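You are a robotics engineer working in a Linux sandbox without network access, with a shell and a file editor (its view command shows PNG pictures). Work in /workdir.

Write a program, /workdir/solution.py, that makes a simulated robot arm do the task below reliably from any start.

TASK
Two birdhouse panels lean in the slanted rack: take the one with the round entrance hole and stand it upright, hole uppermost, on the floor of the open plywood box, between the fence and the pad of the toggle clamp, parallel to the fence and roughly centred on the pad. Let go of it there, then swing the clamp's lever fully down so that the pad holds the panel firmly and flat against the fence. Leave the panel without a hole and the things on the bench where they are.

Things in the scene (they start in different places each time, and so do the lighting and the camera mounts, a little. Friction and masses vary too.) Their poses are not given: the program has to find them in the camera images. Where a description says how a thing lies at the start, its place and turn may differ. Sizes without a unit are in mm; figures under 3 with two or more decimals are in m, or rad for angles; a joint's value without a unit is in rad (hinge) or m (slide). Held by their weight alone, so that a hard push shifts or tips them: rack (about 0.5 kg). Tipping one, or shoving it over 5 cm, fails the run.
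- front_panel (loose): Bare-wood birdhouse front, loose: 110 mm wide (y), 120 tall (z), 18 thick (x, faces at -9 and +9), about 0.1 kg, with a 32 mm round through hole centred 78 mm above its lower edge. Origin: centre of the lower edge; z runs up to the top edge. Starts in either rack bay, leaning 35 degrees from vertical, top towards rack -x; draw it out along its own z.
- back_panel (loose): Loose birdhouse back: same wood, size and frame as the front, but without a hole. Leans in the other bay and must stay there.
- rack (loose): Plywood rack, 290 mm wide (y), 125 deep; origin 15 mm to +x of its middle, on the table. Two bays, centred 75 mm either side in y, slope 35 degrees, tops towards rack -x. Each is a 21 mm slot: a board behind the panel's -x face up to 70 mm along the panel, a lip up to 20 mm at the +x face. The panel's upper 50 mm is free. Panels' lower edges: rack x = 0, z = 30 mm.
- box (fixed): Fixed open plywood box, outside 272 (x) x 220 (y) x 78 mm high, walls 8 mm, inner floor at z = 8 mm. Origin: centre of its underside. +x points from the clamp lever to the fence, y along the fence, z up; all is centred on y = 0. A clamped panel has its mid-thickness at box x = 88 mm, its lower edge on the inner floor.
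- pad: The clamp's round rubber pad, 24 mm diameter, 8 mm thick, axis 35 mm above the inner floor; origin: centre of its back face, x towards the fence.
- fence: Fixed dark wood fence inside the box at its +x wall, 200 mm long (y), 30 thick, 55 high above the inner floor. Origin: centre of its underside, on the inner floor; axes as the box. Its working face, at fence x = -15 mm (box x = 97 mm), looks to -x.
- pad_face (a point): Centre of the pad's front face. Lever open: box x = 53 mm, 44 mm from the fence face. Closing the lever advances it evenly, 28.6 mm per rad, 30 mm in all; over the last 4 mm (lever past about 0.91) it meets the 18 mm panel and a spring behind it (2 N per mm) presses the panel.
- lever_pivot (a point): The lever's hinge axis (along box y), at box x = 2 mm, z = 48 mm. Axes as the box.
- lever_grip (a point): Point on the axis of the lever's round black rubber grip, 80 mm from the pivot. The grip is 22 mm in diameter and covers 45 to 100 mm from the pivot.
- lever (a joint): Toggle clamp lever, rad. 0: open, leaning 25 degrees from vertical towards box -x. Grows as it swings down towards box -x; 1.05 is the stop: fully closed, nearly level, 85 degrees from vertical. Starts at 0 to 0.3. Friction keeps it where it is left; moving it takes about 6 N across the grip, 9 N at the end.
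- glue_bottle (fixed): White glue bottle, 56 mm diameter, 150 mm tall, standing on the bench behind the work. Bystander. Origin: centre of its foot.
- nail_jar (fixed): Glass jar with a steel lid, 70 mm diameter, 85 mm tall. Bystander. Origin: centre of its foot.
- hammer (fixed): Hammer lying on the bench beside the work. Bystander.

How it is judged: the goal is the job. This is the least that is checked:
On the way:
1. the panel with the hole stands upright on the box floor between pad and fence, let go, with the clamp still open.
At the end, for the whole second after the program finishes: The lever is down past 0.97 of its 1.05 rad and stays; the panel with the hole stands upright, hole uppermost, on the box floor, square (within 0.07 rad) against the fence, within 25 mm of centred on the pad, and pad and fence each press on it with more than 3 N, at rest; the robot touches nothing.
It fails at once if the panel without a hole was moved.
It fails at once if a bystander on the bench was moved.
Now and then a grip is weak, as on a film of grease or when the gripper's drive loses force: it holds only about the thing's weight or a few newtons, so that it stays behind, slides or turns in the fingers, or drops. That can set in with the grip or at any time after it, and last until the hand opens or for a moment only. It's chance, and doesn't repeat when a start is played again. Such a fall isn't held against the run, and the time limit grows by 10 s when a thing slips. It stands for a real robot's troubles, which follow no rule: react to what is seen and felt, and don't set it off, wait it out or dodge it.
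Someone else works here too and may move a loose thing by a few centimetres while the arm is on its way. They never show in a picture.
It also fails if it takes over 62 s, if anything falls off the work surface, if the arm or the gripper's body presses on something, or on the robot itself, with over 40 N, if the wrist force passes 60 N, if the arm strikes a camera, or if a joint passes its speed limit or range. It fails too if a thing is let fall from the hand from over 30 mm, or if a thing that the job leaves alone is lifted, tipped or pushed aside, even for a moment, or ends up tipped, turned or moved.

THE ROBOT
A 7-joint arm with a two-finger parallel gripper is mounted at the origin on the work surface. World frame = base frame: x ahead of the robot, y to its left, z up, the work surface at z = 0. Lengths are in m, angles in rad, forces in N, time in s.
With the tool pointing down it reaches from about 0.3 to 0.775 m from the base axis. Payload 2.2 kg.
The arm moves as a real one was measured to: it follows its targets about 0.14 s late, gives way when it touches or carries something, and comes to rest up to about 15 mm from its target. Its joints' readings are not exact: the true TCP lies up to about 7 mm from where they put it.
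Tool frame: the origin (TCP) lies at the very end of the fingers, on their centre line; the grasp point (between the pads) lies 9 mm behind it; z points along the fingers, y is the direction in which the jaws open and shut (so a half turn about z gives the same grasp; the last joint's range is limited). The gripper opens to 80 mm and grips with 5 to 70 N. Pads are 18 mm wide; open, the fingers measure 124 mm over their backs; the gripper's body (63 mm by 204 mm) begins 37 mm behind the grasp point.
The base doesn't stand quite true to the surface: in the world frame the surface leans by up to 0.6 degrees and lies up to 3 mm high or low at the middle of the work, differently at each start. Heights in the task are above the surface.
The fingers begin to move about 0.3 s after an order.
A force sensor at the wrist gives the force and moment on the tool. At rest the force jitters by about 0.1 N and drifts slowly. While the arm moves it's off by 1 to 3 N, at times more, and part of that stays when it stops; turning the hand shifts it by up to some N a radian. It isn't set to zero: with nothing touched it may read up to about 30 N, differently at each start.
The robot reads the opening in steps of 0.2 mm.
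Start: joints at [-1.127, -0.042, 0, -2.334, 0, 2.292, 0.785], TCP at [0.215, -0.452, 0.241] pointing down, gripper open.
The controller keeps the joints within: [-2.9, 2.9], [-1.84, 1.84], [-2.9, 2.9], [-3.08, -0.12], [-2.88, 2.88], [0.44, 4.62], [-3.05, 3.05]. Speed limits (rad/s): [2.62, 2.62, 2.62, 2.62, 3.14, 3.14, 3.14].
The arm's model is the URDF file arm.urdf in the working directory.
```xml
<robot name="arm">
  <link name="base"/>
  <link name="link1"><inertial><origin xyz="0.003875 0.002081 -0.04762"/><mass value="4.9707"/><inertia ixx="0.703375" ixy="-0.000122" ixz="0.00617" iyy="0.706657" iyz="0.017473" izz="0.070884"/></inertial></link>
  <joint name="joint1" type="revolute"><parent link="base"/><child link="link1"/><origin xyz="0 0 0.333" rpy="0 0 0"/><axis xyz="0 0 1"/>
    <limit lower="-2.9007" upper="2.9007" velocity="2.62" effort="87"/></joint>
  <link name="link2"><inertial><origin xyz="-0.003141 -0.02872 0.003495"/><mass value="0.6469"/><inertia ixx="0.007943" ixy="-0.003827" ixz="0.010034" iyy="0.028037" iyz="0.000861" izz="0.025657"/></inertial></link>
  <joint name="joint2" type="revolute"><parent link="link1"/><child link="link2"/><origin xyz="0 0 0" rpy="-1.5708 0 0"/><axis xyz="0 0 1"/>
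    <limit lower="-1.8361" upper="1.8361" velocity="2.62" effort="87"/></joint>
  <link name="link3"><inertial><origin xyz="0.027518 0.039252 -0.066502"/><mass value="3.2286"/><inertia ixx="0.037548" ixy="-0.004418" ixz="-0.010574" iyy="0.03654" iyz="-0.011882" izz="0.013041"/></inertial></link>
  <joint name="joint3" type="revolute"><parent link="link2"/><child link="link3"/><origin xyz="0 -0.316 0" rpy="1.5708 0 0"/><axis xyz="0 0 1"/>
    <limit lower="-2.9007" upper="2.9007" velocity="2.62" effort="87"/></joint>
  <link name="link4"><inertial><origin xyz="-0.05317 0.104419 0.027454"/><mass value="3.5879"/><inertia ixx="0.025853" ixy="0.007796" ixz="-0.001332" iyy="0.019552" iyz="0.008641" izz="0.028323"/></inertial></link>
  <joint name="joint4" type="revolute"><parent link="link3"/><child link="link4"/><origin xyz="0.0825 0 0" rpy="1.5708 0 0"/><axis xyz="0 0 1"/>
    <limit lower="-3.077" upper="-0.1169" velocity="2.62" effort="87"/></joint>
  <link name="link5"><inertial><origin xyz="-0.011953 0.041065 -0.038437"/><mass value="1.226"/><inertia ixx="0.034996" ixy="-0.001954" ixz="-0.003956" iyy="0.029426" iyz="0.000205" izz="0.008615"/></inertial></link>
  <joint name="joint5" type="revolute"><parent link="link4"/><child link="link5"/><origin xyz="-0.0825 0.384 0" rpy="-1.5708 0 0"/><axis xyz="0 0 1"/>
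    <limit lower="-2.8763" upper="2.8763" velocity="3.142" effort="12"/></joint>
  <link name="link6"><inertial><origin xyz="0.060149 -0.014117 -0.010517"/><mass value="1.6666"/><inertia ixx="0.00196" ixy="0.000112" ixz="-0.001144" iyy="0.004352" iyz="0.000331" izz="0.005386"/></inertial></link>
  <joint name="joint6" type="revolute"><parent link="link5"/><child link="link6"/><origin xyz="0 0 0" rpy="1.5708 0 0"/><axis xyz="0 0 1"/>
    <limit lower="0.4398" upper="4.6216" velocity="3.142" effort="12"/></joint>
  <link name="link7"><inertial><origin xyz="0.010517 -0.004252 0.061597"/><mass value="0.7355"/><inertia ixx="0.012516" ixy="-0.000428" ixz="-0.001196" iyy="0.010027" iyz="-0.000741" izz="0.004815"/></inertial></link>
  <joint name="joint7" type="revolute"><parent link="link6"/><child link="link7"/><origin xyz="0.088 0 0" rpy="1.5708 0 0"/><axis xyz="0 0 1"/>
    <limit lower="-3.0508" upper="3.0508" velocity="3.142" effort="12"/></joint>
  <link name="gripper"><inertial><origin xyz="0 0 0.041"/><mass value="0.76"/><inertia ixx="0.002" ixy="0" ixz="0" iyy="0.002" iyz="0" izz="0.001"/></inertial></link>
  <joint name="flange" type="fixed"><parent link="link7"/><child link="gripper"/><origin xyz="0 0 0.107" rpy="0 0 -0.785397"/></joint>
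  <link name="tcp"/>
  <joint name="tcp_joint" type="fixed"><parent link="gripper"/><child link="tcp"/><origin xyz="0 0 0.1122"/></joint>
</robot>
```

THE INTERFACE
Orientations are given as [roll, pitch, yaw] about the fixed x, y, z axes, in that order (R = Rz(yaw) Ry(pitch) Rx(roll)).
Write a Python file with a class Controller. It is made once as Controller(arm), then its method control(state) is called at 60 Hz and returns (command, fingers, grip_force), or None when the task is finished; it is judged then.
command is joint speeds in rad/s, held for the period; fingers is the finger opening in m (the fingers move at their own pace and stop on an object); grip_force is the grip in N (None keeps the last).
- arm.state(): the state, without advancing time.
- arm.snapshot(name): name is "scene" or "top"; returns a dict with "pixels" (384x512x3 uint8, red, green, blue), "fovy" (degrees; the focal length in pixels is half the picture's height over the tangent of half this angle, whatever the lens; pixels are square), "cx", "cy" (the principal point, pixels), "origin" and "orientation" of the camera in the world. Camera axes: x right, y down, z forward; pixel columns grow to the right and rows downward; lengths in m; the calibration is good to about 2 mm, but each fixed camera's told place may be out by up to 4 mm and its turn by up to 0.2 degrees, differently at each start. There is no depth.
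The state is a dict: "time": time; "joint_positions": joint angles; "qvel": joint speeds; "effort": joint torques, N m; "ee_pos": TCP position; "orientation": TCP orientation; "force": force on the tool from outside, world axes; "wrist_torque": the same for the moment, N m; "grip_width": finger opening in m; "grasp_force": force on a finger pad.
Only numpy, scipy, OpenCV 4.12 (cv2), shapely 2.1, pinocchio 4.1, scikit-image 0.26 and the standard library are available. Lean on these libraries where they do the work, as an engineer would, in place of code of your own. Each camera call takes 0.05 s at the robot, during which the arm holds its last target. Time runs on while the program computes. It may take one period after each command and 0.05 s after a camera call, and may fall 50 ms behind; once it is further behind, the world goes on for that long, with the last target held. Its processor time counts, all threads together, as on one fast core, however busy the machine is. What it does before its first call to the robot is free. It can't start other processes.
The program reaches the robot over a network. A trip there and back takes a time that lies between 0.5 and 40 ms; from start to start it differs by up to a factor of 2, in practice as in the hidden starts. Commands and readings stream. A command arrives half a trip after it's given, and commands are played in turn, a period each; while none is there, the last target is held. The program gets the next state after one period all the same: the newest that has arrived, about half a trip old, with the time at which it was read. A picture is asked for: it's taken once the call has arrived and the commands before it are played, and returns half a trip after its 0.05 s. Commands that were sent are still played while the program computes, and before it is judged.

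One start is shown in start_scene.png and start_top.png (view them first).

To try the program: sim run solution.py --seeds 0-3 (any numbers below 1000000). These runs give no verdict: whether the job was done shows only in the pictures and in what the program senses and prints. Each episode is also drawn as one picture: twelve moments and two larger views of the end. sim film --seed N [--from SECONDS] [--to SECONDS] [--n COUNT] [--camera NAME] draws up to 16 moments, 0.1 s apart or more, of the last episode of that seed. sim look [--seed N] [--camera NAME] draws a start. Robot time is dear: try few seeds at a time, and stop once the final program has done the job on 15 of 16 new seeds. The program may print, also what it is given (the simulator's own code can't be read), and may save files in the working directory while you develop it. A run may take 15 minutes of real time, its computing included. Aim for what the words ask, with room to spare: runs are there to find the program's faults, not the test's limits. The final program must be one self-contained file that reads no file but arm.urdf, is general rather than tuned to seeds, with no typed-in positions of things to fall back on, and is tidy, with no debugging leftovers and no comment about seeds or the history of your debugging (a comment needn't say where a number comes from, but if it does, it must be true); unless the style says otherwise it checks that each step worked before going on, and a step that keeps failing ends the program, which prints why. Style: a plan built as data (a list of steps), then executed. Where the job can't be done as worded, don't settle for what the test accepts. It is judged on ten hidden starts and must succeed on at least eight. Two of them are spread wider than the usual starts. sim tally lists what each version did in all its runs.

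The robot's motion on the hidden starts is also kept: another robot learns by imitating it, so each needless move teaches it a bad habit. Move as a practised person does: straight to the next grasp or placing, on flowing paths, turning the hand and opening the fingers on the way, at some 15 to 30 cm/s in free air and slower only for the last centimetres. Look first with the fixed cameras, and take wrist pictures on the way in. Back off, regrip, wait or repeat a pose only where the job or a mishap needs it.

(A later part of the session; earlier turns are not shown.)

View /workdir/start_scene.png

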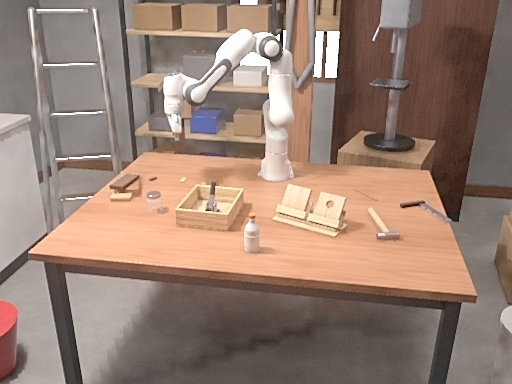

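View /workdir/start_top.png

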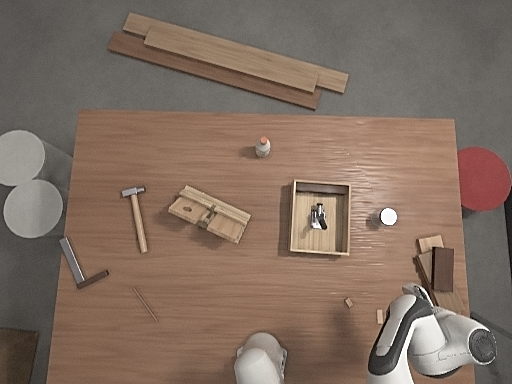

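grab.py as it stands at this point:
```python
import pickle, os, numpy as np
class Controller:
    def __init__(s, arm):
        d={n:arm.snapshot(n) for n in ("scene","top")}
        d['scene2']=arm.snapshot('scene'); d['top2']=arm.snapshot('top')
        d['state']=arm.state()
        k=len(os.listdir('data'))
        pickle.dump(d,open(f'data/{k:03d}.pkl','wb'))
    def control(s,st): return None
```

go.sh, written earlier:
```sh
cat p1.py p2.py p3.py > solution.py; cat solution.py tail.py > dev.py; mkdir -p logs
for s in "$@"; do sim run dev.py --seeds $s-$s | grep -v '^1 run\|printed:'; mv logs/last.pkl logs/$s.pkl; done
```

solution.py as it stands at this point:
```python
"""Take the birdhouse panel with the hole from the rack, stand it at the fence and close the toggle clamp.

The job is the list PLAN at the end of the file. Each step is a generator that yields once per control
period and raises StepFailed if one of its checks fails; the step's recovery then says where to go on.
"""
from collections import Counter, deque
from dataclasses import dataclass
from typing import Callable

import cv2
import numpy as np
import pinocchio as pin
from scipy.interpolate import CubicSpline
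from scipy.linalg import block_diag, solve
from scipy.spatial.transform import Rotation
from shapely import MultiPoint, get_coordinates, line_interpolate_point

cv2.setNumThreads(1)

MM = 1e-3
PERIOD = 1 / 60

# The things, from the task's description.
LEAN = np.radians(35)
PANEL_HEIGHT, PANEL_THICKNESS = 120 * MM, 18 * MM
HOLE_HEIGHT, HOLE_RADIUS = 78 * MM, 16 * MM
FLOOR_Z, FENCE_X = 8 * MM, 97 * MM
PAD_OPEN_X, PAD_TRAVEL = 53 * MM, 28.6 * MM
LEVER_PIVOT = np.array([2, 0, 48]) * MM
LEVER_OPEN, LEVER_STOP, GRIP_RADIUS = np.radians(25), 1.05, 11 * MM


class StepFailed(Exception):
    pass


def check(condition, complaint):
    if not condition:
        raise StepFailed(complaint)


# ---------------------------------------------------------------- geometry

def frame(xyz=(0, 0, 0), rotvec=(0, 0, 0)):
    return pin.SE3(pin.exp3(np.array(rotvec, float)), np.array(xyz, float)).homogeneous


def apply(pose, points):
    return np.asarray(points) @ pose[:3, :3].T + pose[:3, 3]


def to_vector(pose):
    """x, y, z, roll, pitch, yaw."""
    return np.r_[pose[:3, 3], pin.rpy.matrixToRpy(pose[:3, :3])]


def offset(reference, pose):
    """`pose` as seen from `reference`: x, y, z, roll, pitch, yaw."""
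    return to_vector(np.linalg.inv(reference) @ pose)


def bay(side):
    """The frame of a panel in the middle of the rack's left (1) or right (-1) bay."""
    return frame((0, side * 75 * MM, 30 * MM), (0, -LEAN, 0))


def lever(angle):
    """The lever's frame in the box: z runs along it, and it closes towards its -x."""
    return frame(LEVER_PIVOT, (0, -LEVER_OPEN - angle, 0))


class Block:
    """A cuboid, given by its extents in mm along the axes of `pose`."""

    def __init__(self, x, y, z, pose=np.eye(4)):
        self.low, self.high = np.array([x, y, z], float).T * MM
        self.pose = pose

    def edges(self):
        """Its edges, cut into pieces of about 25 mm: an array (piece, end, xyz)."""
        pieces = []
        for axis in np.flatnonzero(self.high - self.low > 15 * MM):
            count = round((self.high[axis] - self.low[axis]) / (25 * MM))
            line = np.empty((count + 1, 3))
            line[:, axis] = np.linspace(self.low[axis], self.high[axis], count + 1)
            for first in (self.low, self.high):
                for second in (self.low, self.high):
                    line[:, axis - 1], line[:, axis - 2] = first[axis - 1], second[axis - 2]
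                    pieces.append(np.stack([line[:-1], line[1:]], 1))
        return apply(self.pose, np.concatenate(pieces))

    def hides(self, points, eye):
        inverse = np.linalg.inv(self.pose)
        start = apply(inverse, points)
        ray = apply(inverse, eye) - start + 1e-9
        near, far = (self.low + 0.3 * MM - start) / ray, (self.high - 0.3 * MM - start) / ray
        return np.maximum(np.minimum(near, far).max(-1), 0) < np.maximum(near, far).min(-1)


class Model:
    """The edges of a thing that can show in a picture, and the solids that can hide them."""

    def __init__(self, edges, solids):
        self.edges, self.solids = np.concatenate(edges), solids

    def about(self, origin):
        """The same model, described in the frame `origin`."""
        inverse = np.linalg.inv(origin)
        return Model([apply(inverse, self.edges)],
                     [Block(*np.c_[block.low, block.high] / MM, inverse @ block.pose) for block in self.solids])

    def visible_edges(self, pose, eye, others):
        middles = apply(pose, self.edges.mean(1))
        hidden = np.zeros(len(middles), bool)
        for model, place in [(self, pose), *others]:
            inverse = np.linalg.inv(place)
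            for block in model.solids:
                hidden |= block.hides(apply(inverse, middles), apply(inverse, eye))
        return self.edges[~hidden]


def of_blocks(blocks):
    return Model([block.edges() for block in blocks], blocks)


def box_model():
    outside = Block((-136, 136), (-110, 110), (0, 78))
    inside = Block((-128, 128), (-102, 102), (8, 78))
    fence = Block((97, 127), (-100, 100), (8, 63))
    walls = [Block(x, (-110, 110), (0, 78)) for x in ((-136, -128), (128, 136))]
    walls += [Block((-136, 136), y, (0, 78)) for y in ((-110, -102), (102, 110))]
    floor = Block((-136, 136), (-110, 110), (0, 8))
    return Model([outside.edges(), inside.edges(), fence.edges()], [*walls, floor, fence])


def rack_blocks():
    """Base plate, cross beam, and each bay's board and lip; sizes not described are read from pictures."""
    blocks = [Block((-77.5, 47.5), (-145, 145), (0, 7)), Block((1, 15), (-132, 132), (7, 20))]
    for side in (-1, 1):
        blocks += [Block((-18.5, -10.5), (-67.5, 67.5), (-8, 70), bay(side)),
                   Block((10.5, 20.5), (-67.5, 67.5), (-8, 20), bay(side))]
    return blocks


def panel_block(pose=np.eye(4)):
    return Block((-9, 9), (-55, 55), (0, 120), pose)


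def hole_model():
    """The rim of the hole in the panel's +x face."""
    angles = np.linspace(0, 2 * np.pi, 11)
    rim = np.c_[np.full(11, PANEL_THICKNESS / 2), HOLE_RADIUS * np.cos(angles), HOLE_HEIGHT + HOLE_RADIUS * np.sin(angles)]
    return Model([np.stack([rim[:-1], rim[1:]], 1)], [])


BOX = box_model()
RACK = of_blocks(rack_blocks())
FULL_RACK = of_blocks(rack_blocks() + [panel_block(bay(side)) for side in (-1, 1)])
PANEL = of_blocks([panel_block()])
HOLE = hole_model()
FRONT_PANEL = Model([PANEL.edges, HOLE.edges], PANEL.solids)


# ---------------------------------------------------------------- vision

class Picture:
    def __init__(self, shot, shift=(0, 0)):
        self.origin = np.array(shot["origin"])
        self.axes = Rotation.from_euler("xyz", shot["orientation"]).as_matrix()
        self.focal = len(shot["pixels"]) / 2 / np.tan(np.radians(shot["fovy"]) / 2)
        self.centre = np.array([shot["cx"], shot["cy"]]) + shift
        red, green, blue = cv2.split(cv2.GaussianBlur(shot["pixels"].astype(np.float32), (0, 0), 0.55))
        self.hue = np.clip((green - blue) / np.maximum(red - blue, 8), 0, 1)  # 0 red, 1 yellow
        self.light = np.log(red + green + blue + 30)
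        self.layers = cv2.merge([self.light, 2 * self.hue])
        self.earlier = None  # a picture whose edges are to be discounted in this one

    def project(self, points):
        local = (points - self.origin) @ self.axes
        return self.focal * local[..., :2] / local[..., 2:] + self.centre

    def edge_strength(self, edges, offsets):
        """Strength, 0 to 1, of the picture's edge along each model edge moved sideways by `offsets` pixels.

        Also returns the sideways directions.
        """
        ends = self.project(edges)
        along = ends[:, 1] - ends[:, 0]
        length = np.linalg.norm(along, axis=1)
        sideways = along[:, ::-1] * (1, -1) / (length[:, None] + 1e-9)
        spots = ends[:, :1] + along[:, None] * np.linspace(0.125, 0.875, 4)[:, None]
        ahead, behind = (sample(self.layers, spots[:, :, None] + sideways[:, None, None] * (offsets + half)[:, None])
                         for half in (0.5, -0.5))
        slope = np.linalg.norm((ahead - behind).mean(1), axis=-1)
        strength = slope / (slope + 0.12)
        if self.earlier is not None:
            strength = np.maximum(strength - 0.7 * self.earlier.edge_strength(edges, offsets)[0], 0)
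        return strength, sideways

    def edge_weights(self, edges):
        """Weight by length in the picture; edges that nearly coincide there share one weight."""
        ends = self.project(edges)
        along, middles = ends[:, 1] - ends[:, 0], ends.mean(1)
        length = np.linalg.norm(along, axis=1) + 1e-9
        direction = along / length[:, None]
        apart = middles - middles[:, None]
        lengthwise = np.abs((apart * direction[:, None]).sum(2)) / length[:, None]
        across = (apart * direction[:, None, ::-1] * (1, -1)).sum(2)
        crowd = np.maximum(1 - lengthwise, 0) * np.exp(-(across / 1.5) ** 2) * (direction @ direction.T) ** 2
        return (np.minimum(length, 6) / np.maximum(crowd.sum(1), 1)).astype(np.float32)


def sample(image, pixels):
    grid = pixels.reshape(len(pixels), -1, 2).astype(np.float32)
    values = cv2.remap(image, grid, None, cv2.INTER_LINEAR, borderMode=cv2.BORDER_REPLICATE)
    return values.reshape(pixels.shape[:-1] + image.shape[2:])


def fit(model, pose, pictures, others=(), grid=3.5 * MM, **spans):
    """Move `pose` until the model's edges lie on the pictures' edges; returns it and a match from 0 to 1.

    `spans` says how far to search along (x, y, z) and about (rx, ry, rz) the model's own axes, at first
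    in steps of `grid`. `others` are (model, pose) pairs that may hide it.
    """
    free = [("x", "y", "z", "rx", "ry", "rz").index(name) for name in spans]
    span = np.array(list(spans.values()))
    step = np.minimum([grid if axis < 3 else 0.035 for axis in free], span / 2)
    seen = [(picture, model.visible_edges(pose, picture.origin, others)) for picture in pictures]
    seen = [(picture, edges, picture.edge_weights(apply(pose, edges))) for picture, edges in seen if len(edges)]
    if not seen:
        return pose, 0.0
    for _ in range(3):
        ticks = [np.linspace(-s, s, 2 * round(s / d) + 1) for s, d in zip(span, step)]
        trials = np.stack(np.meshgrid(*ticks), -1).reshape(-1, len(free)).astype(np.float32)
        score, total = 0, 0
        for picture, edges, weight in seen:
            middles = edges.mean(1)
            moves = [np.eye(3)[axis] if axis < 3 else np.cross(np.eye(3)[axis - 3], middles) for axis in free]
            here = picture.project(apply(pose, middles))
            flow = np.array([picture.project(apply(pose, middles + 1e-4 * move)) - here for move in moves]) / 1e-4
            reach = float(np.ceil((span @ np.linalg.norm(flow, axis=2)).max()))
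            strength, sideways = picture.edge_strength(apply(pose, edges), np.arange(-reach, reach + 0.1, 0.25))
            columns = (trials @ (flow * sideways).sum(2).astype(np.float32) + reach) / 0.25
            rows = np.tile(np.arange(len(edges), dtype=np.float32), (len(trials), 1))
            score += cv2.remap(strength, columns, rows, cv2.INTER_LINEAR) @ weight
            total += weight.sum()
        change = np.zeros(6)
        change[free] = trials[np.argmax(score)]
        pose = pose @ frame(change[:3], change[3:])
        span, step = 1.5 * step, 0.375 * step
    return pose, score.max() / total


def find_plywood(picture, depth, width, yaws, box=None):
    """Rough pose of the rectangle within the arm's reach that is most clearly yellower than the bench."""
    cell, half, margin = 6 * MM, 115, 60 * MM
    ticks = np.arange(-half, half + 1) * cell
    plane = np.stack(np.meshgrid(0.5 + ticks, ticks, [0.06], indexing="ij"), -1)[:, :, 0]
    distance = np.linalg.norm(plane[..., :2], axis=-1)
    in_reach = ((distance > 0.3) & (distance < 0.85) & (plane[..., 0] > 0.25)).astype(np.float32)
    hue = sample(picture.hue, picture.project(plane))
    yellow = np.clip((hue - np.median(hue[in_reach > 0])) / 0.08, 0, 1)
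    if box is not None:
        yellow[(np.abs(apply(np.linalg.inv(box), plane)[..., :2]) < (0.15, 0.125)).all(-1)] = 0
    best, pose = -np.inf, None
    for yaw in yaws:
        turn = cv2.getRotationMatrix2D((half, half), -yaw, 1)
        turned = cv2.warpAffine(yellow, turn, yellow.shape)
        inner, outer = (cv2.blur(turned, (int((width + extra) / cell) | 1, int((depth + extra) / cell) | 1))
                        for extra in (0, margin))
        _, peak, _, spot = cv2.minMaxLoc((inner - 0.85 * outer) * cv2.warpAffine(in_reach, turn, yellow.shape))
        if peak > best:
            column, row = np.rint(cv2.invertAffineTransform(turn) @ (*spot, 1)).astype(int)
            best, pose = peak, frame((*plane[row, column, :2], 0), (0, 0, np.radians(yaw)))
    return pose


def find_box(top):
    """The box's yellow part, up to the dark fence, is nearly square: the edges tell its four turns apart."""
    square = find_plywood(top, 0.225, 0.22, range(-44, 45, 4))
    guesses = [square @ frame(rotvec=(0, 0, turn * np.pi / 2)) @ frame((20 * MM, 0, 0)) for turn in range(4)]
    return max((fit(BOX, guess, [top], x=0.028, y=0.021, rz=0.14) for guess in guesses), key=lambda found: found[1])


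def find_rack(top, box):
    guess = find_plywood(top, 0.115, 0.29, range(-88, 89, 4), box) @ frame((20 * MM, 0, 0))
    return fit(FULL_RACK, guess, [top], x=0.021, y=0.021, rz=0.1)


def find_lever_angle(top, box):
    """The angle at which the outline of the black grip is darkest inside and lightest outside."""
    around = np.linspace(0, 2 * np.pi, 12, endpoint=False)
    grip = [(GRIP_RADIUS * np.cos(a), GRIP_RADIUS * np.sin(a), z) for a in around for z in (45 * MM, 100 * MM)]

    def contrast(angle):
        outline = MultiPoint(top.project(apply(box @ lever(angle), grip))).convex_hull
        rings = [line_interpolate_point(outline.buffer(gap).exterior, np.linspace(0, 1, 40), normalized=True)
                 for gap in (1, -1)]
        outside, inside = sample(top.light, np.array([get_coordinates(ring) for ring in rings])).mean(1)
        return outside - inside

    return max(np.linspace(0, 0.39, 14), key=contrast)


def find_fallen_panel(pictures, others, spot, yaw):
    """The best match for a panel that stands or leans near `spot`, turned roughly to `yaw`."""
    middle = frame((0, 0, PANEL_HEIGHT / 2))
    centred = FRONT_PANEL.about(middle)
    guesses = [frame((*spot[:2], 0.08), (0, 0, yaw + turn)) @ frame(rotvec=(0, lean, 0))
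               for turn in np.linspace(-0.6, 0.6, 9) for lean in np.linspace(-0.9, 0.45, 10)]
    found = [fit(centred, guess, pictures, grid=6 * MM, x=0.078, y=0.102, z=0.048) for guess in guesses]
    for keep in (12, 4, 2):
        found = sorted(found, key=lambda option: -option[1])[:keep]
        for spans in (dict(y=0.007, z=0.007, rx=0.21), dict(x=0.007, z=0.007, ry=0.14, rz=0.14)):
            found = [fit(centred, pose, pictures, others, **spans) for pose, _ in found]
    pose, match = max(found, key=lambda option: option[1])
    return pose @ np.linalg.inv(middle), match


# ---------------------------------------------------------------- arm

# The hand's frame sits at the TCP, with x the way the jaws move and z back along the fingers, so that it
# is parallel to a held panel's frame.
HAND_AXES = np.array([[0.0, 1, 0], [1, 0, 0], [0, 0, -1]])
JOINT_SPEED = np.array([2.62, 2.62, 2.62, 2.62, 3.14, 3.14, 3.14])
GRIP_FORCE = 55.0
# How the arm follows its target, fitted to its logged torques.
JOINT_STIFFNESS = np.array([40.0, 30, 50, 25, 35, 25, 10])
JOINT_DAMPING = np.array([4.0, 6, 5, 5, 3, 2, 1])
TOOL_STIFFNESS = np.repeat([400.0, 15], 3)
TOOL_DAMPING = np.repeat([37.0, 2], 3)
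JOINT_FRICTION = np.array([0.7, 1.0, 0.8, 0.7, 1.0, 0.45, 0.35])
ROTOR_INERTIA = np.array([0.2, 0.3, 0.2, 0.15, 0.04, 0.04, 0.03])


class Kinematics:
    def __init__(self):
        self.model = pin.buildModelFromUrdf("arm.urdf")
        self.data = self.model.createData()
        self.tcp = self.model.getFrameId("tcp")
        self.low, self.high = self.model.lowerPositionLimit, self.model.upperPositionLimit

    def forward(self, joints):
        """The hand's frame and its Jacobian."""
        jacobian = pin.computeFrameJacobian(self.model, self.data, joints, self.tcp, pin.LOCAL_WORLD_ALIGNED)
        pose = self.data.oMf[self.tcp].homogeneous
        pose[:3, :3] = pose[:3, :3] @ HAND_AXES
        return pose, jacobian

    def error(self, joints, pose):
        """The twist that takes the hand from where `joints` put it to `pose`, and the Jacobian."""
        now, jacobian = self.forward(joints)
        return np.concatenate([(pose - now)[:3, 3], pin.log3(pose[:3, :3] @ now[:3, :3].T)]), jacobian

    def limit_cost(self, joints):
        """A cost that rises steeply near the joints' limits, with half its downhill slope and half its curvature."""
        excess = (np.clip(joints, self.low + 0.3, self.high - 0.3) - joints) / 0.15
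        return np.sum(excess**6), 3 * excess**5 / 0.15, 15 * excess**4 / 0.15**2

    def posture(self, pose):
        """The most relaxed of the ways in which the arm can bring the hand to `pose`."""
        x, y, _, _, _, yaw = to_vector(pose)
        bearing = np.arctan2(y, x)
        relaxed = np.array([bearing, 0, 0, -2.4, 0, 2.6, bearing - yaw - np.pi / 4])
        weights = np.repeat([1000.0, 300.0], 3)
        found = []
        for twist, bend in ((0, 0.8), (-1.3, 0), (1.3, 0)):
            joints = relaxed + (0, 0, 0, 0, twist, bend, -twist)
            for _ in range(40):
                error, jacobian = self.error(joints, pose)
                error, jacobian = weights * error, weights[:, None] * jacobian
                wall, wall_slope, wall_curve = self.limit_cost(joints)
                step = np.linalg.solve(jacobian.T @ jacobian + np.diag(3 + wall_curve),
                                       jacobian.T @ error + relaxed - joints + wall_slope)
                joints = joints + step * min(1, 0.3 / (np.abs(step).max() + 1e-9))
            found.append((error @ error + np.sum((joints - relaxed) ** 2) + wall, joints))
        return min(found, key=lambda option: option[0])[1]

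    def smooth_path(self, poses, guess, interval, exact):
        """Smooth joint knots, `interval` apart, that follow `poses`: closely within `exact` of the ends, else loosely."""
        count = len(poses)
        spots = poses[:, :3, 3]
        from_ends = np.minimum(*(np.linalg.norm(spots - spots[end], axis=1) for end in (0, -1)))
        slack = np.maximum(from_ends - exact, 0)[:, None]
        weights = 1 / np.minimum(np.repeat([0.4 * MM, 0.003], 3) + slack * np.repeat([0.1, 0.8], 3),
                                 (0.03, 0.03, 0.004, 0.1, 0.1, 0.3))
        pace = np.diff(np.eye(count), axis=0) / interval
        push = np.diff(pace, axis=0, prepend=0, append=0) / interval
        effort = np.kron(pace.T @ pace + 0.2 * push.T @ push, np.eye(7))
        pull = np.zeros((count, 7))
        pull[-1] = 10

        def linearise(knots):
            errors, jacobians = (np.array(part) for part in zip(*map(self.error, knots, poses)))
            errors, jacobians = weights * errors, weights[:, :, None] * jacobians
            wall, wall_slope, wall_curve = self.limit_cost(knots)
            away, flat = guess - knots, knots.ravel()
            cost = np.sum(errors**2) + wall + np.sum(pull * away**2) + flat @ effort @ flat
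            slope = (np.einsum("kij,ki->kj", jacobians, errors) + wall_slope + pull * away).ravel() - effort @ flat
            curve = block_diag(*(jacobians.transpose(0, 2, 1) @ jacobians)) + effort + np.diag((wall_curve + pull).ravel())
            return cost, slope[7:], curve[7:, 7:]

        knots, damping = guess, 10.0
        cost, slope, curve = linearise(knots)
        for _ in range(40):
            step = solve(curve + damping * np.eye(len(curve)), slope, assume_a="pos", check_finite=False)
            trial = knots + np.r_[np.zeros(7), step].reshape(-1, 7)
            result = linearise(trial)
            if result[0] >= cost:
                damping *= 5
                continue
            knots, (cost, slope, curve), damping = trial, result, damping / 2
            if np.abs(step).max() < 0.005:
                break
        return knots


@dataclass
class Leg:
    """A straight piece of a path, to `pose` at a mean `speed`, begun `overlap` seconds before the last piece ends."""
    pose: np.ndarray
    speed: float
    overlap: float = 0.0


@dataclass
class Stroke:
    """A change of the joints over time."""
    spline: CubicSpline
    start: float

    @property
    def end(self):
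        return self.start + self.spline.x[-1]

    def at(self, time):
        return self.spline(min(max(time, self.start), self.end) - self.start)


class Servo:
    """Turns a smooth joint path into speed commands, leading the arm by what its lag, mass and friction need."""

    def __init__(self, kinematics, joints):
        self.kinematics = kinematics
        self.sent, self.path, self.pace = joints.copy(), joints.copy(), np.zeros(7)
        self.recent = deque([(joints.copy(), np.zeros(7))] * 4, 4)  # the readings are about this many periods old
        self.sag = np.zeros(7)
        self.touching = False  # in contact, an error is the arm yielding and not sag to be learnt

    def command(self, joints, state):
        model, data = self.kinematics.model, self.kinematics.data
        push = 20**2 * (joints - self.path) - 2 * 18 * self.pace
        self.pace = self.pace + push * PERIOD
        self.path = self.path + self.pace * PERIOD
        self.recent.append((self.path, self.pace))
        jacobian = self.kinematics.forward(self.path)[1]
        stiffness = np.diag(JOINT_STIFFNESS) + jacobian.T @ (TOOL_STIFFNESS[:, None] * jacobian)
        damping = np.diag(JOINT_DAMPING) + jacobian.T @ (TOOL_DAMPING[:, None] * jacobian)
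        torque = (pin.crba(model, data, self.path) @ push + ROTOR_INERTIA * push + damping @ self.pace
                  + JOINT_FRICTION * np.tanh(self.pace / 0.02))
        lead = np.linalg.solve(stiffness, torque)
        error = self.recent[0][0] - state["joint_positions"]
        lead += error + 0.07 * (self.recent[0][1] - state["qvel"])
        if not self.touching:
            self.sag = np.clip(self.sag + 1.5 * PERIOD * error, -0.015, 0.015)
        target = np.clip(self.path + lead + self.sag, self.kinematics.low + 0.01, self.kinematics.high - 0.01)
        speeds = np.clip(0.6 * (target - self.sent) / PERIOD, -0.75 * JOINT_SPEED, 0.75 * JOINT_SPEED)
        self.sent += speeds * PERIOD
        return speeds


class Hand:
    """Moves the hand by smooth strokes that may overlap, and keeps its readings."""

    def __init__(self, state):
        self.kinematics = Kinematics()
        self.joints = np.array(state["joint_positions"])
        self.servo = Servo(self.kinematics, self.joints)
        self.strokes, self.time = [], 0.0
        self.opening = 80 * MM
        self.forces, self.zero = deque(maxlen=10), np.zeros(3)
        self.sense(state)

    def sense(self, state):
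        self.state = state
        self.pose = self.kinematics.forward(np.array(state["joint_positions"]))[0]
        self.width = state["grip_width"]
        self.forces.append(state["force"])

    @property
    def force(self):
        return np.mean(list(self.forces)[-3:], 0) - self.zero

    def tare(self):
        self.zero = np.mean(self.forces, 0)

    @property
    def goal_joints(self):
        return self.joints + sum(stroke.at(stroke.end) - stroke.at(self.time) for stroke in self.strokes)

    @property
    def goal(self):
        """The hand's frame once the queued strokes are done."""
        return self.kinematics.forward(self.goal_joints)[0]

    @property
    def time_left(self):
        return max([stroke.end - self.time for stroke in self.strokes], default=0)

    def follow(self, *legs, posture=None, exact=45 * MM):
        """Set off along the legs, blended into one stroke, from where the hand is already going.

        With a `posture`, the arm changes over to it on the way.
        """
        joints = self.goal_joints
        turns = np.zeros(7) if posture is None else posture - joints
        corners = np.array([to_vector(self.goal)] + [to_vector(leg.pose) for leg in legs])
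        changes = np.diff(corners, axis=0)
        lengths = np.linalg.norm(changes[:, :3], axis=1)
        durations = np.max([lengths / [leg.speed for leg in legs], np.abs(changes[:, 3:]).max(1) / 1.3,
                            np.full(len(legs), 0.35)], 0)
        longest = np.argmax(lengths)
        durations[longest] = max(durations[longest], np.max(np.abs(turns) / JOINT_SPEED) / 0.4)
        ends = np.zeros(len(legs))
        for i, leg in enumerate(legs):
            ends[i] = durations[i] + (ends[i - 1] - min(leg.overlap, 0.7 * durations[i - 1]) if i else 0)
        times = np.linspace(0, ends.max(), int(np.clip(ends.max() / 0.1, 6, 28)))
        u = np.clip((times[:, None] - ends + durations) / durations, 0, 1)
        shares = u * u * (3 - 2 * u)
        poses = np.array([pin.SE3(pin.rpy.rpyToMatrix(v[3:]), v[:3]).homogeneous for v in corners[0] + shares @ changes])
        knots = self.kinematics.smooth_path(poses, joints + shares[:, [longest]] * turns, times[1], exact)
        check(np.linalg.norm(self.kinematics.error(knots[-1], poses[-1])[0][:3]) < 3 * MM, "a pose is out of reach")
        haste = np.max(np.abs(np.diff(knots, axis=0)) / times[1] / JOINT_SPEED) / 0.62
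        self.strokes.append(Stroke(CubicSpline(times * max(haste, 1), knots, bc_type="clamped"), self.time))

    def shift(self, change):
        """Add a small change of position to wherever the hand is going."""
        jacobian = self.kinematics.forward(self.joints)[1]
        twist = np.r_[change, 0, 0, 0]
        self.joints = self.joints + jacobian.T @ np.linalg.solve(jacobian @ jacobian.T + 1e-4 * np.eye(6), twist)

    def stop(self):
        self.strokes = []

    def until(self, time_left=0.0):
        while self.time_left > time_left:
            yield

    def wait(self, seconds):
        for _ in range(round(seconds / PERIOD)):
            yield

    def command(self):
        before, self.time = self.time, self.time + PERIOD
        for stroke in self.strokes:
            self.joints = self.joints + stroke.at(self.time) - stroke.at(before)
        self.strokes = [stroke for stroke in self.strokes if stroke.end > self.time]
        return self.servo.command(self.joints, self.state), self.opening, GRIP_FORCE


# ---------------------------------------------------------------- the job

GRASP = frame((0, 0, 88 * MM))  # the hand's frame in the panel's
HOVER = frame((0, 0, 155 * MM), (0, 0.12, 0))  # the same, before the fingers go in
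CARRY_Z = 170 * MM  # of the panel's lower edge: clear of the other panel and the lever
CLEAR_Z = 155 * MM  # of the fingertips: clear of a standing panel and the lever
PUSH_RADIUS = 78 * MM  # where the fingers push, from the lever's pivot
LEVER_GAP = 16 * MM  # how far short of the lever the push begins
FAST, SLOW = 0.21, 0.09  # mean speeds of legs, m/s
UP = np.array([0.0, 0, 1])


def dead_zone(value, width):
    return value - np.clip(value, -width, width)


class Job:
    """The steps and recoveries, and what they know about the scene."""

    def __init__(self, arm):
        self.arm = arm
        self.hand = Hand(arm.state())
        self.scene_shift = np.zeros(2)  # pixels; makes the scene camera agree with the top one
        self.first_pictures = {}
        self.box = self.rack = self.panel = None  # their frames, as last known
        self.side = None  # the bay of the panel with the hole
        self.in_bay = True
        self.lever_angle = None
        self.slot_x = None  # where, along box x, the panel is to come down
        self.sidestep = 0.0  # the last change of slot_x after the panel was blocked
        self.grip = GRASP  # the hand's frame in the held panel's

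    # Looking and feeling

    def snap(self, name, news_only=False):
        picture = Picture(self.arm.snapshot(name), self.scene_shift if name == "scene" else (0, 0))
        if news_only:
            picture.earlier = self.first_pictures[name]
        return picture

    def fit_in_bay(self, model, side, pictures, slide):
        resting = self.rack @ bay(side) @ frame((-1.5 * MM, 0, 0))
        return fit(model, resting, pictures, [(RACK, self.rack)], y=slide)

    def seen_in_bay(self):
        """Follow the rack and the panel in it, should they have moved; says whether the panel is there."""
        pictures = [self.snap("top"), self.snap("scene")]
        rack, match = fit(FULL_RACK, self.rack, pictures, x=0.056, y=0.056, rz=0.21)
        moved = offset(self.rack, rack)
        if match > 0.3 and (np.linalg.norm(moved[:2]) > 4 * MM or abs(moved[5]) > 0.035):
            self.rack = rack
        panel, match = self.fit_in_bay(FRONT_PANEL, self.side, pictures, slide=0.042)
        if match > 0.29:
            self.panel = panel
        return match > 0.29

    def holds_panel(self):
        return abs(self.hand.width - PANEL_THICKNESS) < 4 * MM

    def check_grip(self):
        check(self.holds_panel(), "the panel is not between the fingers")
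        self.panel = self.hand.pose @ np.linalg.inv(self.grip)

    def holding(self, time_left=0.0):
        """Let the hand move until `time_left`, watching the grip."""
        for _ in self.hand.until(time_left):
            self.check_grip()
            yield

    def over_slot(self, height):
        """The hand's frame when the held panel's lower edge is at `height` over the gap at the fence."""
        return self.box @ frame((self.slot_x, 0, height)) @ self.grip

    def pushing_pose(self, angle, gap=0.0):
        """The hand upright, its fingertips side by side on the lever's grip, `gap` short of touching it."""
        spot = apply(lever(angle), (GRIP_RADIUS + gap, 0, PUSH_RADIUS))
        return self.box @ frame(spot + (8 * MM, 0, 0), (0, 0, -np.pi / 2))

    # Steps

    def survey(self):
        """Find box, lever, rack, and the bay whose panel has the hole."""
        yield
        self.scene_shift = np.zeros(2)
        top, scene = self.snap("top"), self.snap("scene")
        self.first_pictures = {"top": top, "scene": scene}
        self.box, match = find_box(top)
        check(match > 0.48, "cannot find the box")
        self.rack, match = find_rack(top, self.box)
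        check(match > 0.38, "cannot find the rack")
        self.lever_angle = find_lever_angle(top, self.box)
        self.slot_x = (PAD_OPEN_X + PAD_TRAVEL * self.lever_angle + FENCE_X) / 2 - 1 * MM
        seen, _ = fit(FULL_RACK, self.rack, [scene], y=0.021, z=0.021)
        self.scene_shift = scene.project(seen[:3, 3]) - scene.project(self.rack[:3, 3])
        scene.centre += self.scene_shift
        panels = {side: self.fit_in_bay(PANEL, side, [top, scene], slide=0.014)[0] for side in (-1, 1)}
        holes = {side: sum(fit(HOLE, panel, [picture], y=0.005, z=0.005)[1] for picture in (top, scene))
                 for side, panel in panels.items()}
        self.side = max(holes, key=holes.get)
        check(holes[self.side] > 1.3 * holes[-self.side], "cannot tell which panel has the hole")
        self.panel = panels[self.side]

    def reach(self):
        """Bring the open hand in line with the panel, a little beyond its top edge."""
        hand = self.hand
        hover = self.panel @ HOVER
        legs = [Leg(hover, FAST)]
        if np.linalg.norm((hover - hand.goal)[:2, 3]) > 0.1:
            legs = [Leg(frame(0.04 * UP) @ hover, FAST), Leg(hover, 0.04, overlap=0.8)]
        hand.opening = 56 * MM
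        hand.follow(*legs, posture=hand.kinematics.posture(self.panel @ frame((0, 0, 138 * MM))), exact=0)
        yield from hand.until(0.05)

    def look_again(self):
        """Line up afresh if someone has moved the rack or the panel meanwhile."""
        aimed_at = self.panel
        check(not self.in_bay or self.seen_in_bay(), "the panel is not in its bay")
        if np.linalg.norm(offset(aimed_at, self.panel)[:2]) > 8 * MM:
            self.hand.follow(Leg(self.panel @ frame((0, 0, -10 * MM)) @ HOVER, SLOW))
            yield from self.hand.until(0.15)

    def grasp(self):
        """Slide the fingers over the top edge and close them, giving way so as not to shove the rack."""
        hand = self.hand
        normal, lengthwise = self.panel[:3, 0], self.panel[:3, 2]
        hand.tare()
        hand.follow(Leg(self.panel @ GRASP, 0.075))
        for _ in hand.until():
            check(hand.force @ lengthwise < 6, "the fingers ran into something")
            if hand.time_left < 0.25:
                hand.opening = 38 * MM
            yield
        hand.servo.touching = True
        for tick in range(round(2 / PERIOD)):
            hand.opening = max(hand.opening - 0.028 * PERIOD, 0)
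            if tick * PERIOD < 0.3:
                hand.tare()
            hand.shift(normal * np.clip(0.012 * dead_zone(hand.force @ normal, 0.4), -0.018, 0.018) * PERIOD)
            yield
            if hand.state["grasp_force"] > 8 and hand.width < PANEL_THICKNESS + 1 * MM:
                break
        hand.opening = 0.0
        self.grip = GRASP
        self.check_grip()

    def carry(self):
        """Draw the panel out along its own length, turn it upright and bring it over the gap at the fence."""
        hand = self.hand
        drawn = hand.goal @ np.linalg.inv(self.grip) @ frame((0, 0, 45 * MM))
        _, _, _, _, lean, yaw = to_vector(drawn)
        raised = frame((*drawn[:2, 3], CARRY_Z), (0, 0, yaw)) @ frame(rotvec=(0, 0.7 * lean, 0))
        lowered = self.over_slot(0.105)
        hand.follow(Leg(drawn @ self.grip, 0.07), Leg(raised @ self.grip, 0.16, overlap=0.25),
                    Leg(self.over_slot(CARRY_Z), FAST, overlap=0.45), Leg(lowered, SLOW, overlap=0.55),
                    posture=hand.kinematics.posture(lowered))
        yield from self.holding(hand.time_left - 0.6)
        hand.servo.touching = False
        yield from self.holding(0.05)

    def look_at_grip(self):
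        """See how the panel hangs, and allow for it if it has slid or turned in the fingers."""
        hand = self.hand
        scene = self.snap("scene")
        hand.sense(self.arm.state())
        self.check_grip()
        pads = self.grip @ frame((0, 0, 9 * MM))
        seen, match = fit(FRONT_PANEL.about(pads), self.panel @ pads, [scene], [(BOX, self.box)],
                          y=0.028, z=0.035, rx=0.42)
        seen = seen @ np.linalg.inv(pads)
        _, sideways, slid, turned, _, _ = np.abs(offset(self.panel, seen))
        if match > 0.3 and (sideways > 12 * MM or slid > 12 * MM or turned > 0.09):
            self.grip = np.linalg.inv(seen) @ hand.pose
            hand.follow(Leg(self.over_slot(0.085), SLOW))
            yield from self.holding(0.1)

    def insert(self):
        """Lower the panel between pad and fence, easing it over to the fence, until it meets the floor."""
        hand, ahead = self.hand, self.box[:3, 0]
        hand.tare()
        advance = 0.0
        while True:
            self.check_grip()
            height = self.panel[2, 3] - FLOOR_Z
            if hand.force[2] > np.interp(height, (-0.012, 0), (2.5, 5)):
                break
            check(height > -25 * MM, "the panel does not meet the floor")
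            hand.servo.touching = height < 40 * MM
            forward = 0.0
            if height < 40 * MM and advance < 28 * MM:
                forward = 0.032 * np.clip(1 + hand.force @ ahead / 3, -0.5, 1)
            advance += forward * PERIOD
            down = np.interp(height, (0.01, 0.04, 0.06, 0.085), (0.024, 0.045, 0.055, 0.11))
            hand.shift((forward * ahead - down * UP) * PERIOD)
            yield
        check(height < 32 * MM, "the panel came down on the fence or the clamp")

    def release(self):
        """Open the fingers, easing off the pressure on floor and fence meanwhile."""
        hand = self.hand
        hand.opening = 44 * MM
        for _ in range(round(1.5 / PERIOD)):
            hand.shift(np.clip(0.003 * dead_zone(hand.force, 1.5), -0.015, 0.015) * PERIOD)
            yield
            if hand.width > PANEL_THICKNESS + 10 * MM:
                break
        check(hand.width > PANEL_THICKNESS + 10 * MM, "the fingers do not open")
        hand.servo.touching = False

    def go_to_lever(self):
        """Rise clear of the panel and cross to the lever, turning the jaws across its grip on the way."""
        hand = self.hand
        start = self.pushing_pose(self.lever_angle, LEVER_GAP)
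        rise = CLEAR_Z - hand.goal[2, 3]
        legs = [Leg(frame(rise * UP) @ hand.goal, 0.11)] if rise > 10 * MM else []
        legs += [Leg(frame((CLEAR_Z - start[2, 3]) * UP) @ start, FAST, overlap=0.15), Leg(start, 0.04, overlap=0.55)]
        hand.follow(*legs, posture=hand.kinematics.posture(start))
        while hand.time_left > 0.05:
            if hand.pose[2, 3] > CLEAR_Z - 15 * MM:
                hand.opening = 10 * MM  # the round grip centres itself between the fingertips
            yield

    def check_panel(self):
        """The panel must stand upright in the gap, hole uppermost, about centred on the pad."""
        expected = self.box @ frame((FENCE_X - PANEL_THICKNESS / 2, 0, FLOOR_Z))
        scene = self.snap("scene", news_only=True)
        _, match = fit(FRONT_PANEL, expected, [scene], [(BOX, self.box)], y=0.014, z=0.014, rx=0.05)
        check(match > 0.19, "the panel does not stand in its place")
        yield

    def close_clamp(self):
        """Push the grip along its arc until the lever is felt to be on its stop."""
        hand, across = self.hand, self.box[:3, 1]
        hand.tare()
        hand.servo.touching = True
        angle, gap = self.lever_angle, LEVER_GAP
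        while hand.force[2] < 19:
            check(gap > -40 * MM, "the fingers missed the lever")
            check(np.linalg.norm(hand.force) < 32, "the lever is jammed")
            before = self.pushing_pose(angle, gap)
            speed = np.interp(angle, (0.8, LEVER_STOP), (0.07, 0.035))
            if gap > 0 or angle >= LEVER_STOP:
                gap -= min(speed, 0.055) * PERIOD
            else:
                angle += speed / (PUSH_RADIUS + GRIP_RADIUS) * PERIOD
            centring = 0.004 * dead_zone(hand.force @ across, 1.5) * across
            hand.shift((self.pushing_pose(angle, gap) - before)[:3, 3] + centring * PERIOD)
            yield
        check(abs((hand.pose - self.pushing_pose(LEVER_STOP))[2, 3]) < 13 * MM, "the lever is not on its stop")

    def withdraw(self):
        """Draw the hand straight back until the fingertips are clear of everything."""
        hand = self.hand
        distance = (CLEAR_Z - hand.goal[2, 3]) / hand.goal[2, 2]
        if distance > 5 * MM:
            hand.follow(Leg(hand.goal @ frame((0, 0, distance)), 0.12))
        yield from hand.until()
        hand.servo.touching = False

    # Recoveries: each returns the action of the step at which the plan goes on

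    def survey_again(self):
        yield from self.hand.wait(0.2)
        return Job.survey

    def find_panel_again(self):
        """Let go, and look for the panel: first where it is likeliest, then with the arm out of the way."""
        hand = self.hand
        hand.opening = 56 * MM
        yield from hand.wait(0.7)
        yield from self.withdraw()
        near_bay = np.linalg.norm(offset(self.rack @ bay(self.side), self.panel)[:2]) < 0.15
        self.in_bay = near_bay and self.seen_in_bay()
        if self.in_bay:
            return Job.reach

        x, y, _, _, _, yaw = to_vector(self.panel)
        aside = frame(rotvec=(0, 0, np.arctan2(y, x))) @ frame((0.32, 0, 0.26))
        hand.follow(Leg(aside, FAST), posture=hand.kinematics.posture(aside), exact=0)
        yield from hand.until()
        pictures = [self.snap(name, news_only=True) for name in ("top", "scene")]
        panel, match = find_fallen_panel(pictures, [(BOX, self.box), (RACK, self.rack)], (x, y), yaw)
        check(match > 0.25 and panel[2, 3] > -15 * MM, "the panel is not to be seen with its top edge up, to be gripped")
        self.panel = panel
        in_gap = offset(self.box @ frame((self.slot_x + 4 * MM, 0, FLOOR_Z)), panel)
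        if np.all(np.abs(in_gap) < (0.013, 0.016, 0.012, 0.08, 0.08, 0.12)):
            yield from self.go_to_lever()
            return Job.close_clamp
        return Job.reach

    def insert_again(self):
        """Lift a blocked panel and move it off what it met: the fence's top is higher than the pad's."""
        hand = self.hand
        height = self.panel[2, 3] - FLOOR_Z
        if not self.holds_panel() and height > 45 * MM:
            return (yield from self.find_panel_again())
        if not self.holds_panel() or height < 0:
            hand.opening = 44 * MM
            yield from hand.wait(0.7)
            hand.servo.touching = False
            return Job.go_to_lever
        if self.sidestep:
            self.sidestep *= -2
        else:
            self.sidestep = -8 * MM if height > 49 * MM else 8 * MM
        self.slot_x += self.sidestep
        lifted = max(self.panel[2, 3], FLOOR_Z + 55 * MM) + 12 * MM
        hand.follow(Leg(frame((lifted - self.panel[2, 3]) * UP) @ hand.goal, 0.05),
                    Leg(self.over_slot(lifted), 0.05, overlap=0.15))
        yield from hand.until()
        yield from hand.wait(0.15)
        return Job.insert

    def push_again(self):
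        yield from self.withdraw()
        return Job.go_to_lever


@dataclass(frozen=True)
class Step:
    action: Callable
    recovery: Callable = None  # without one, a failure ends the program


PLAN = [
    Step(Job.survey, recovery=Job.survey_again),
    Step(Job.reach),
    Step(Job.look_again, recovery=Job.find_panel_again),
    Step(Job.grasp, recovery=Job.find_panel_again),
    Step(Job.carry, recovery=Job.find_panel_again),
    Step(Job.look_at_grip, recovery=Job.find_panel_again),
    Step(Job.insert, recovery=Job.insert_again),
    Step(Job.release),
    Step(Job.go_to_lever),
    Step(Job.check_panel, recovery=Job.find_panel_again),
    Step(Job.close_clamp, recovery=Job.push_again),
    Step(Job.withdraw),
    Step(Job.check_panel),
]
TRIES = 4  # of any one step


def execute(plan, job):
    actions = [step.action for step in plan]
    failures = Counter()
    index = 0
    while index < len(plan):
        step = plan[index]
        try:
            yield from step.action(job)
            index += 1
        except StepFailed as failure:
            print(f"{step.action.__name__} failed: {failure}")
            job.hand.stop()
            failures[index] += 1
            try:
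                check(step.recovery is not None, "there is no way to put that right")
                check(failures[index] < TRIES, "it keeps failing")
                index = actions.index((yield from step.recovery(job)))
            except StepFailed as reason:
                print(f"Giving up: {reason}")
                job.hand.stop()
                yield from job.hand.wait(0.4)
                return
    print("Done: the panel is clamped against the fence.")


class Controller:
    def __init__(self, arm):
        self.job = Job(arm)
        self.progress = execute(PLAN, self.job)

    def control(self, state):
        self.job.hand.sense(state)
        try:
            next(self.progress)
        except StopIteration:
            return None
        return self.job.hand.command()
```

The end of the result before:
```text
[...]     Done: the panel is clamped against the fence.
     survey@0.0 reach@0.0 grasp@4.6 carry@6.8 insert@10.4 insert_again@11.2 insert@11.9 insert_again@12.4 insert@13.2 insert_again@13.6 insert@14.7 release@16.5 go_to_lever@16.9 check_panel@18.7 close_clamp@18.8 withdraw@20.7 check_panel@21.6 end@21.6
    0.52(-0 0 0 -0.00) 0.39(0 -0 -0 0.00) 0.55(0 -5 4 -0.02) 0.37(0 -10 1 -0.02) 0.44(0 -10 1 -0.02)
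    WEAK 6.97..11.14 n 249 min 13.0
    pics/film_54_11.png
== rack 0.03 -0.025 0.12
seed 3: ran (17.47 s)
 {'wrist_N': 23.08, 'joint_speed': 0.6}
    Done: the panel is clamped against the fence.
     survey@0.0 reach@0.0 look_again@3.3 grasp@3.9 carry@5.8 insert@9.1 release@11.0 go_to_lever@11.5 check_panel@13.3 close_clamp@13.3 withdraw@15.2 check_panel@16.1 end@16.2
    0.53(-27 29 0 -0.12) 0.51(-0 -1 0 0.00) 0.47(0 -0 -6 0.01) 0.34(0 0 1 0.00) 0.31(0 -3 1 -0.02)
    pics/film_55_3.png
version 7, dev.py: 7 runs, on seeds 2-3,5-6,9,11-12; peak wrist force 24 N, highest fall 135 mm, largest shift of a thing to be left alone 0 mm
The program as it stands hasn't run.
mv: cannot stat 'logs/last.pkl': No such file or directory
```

```bash
cd /workdir; python3 - <<'E'
s=open('p1.py').read()
s=s.replace('''"""The best match for a panel that stands or leans near `spot`, turned roughly to `yaw`."""''','''"""The best match for a panel that stands, leans or lies near `spot`, turned roughly to `yaw`."""''')
s=s.replace('''    guesses = [frame((*spot[:2], 0.08), (0, 0, yaw + turn)) @ frame(rotvec=(0, lean, 0))
               for turn in np.linspace(-0.6, 0.6, 9) for lean in np.linspace(-0.9, 0.45, 10)]
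''','''    attitudes = [(0.08, lean) for lean in np.linspace(-0.75, 0.45, 9)] + [(0.02, -np.pi / 2), (0.02, np.pi / 2)]
    guesses = [frame((*spot, height), (0, 0, yaw + turn)) @ frame(rotvec=(0, lean, 0))
               for turn in np.linspace(-0.6, 0.6, 9) for height, lean in attitudes]
''').replace("x=0.078, y=0.102, z=0.048)","x=0.072, y=0.102, z=0.06)")
open('p1.py','w').write(s)
s=open('p3.py').read()
s=s.replace('''        check(match > 0.25 and panel[2, 3] > -15 * MM, "the panel is not to be seen with its top edge up, to be gripped")
''','''        check(match > 0.25 and panel[2, 3] > -15 * MM, "cannot find the panel")
        check(panel[2, 2] > np.cos(STEEPEST_GRASP), "the panel has fallen over and is too wide to grip lying down")
''').replace("CARRY_Z = 170","STEEPEST_GRASP = np.radians(42)  # from vertical; beyond it the gripper's body comes too near the bench\nCARRY_Z = 170",1)
open('p3.py','w').write(s)
E
for c in "9 carry 1.8 0.15" "10 carry 1.5 0.15" "13 insert 1.0 0.15"; do set -- $c; s=$1; shift; echo "$@" > fault.txt; echo "== $@"; bash go.sh $s; done; rm fault.txt
for s in $(seq 100 139); do sim run grab.py --seeds $s-$s >/dev/null; done
cat > t11.py <<'E'
exec(open('solution.py').read())
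import pickle,glob
R=[]
for f in sorted(glob.glob('data/*.pkl')):
    d=pickle.load(open(f,'rb'))
    class A:
        def state(s):return d['state']
        def snapshot(s,n):return d[n]
    j=Job(A())
    try: list(j.survey())
    except StepFailed as e: print(f,e);continue
    top,sc=j.first_pictures.values()
    h=[sum(fit(HOLE,j.fit_in_bay(PANEL,s,[top,sc],.014)[0],[p],y=.005,z=.005)[1] for p in(top,sc)) for s in(j.side,-j.side)]
    R.append([*to_vector(j.box)[[0,1,5]],*to_vector(j.rack)[[0,1,5]],find_box(top)[1],find_rack(top,j.box)[1],h[0]/h[1],j.lever_angle,*j.scene_shift,j.fit_in_bay(FRONT_PANEL,j.side,[top,sc],.042)[1],offset(j.rack@bay(j.side),j.panel)[1]])
np.set_printoptions(suppress=True,precision=3,linewidth=200);print(len(R));print(np.min(R,0));print(np.max(R,0))
E
python3 t11.py
```

```text
== carry 1.8 0.15
seed 9: ran (12.72 s)
 {'wrist_N': 3.2, 'joint_speed': 0.34}
    carry failed: the panel is not between the fingers
    fallen [ 0.59   0.028  0.009  0.    -1.561 -0.232] 0.606956
    Giving up: the panel has fallen over and is too wide to grip lying down
     survey@0.0 reach@0.0 grasp@2.5 carry@4.7 find_panel_again@6.8 wait@8.8 end@11.4
    0.53(0 0 0 0.00) 0.42(0 3 -0 0.00)
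    WEAK 6.57..6.78 n 16 min 0.0
    pics/film_56_9.png
== carry 1.5 0.15
seed 10: ran (13.34 s)
 {'wrist_N': 3.65, 'joint_speed': 0.52}
    carry failed: the panel is not between the fingers
    fallen [ 0.52  -0.045  0.01   2.715  1.518  2.323] 0.5602696
    Giving up: the panel has fallen over and is too wide to grip lying down
     survey@0.0 reach@0.0 grasp@3.7 carry@5.9 find_panel_again@7.7 wait@9.4 end@12.0
    0.46(0 0 0 -0.01) 0.39(0 4 0 0.00)
    WEAK 6.10..7.67 n 97 min 0.0
    pics/film_57_10.png
== insert 1.0 0.15
seed 13: ran (14.94 s)
 {'wrist_N': 20.0, 'joint_speed': 0.63}
    Done: the panel is clamped against the fence.
     survey@0.0 reach@0.0 grasp@2.2 carry@4.5 insert@7.3 release@8.6 go_to_lever@9.0 check_panel@10.6 close_clamp@10.6 withdraw@12.7 check_panel@13.5 end@13.6
    0.49(0 1 0 0.00) 0.36(0 -2 0 0.00) 0.61(0 -4 0 -0.01) 0.48(0 14 -1 0.00) 0.52(0 14 -1 0.00)
    WEAK 8.34..8.51 n 13 min 0.0
    pics/film_58_13.png
64
[ 0.416 -0.336 -0.244  0.425 -0.335 -0.584  0.579  0.433  2.6    0.    -2.752 -4.098  0.359 -0.012]
[0.585 0.357 0.248 0.688 0.34  0.735 0.726 0.6   9.067 0.27  3.392 2.56  0.648 0.012]
```

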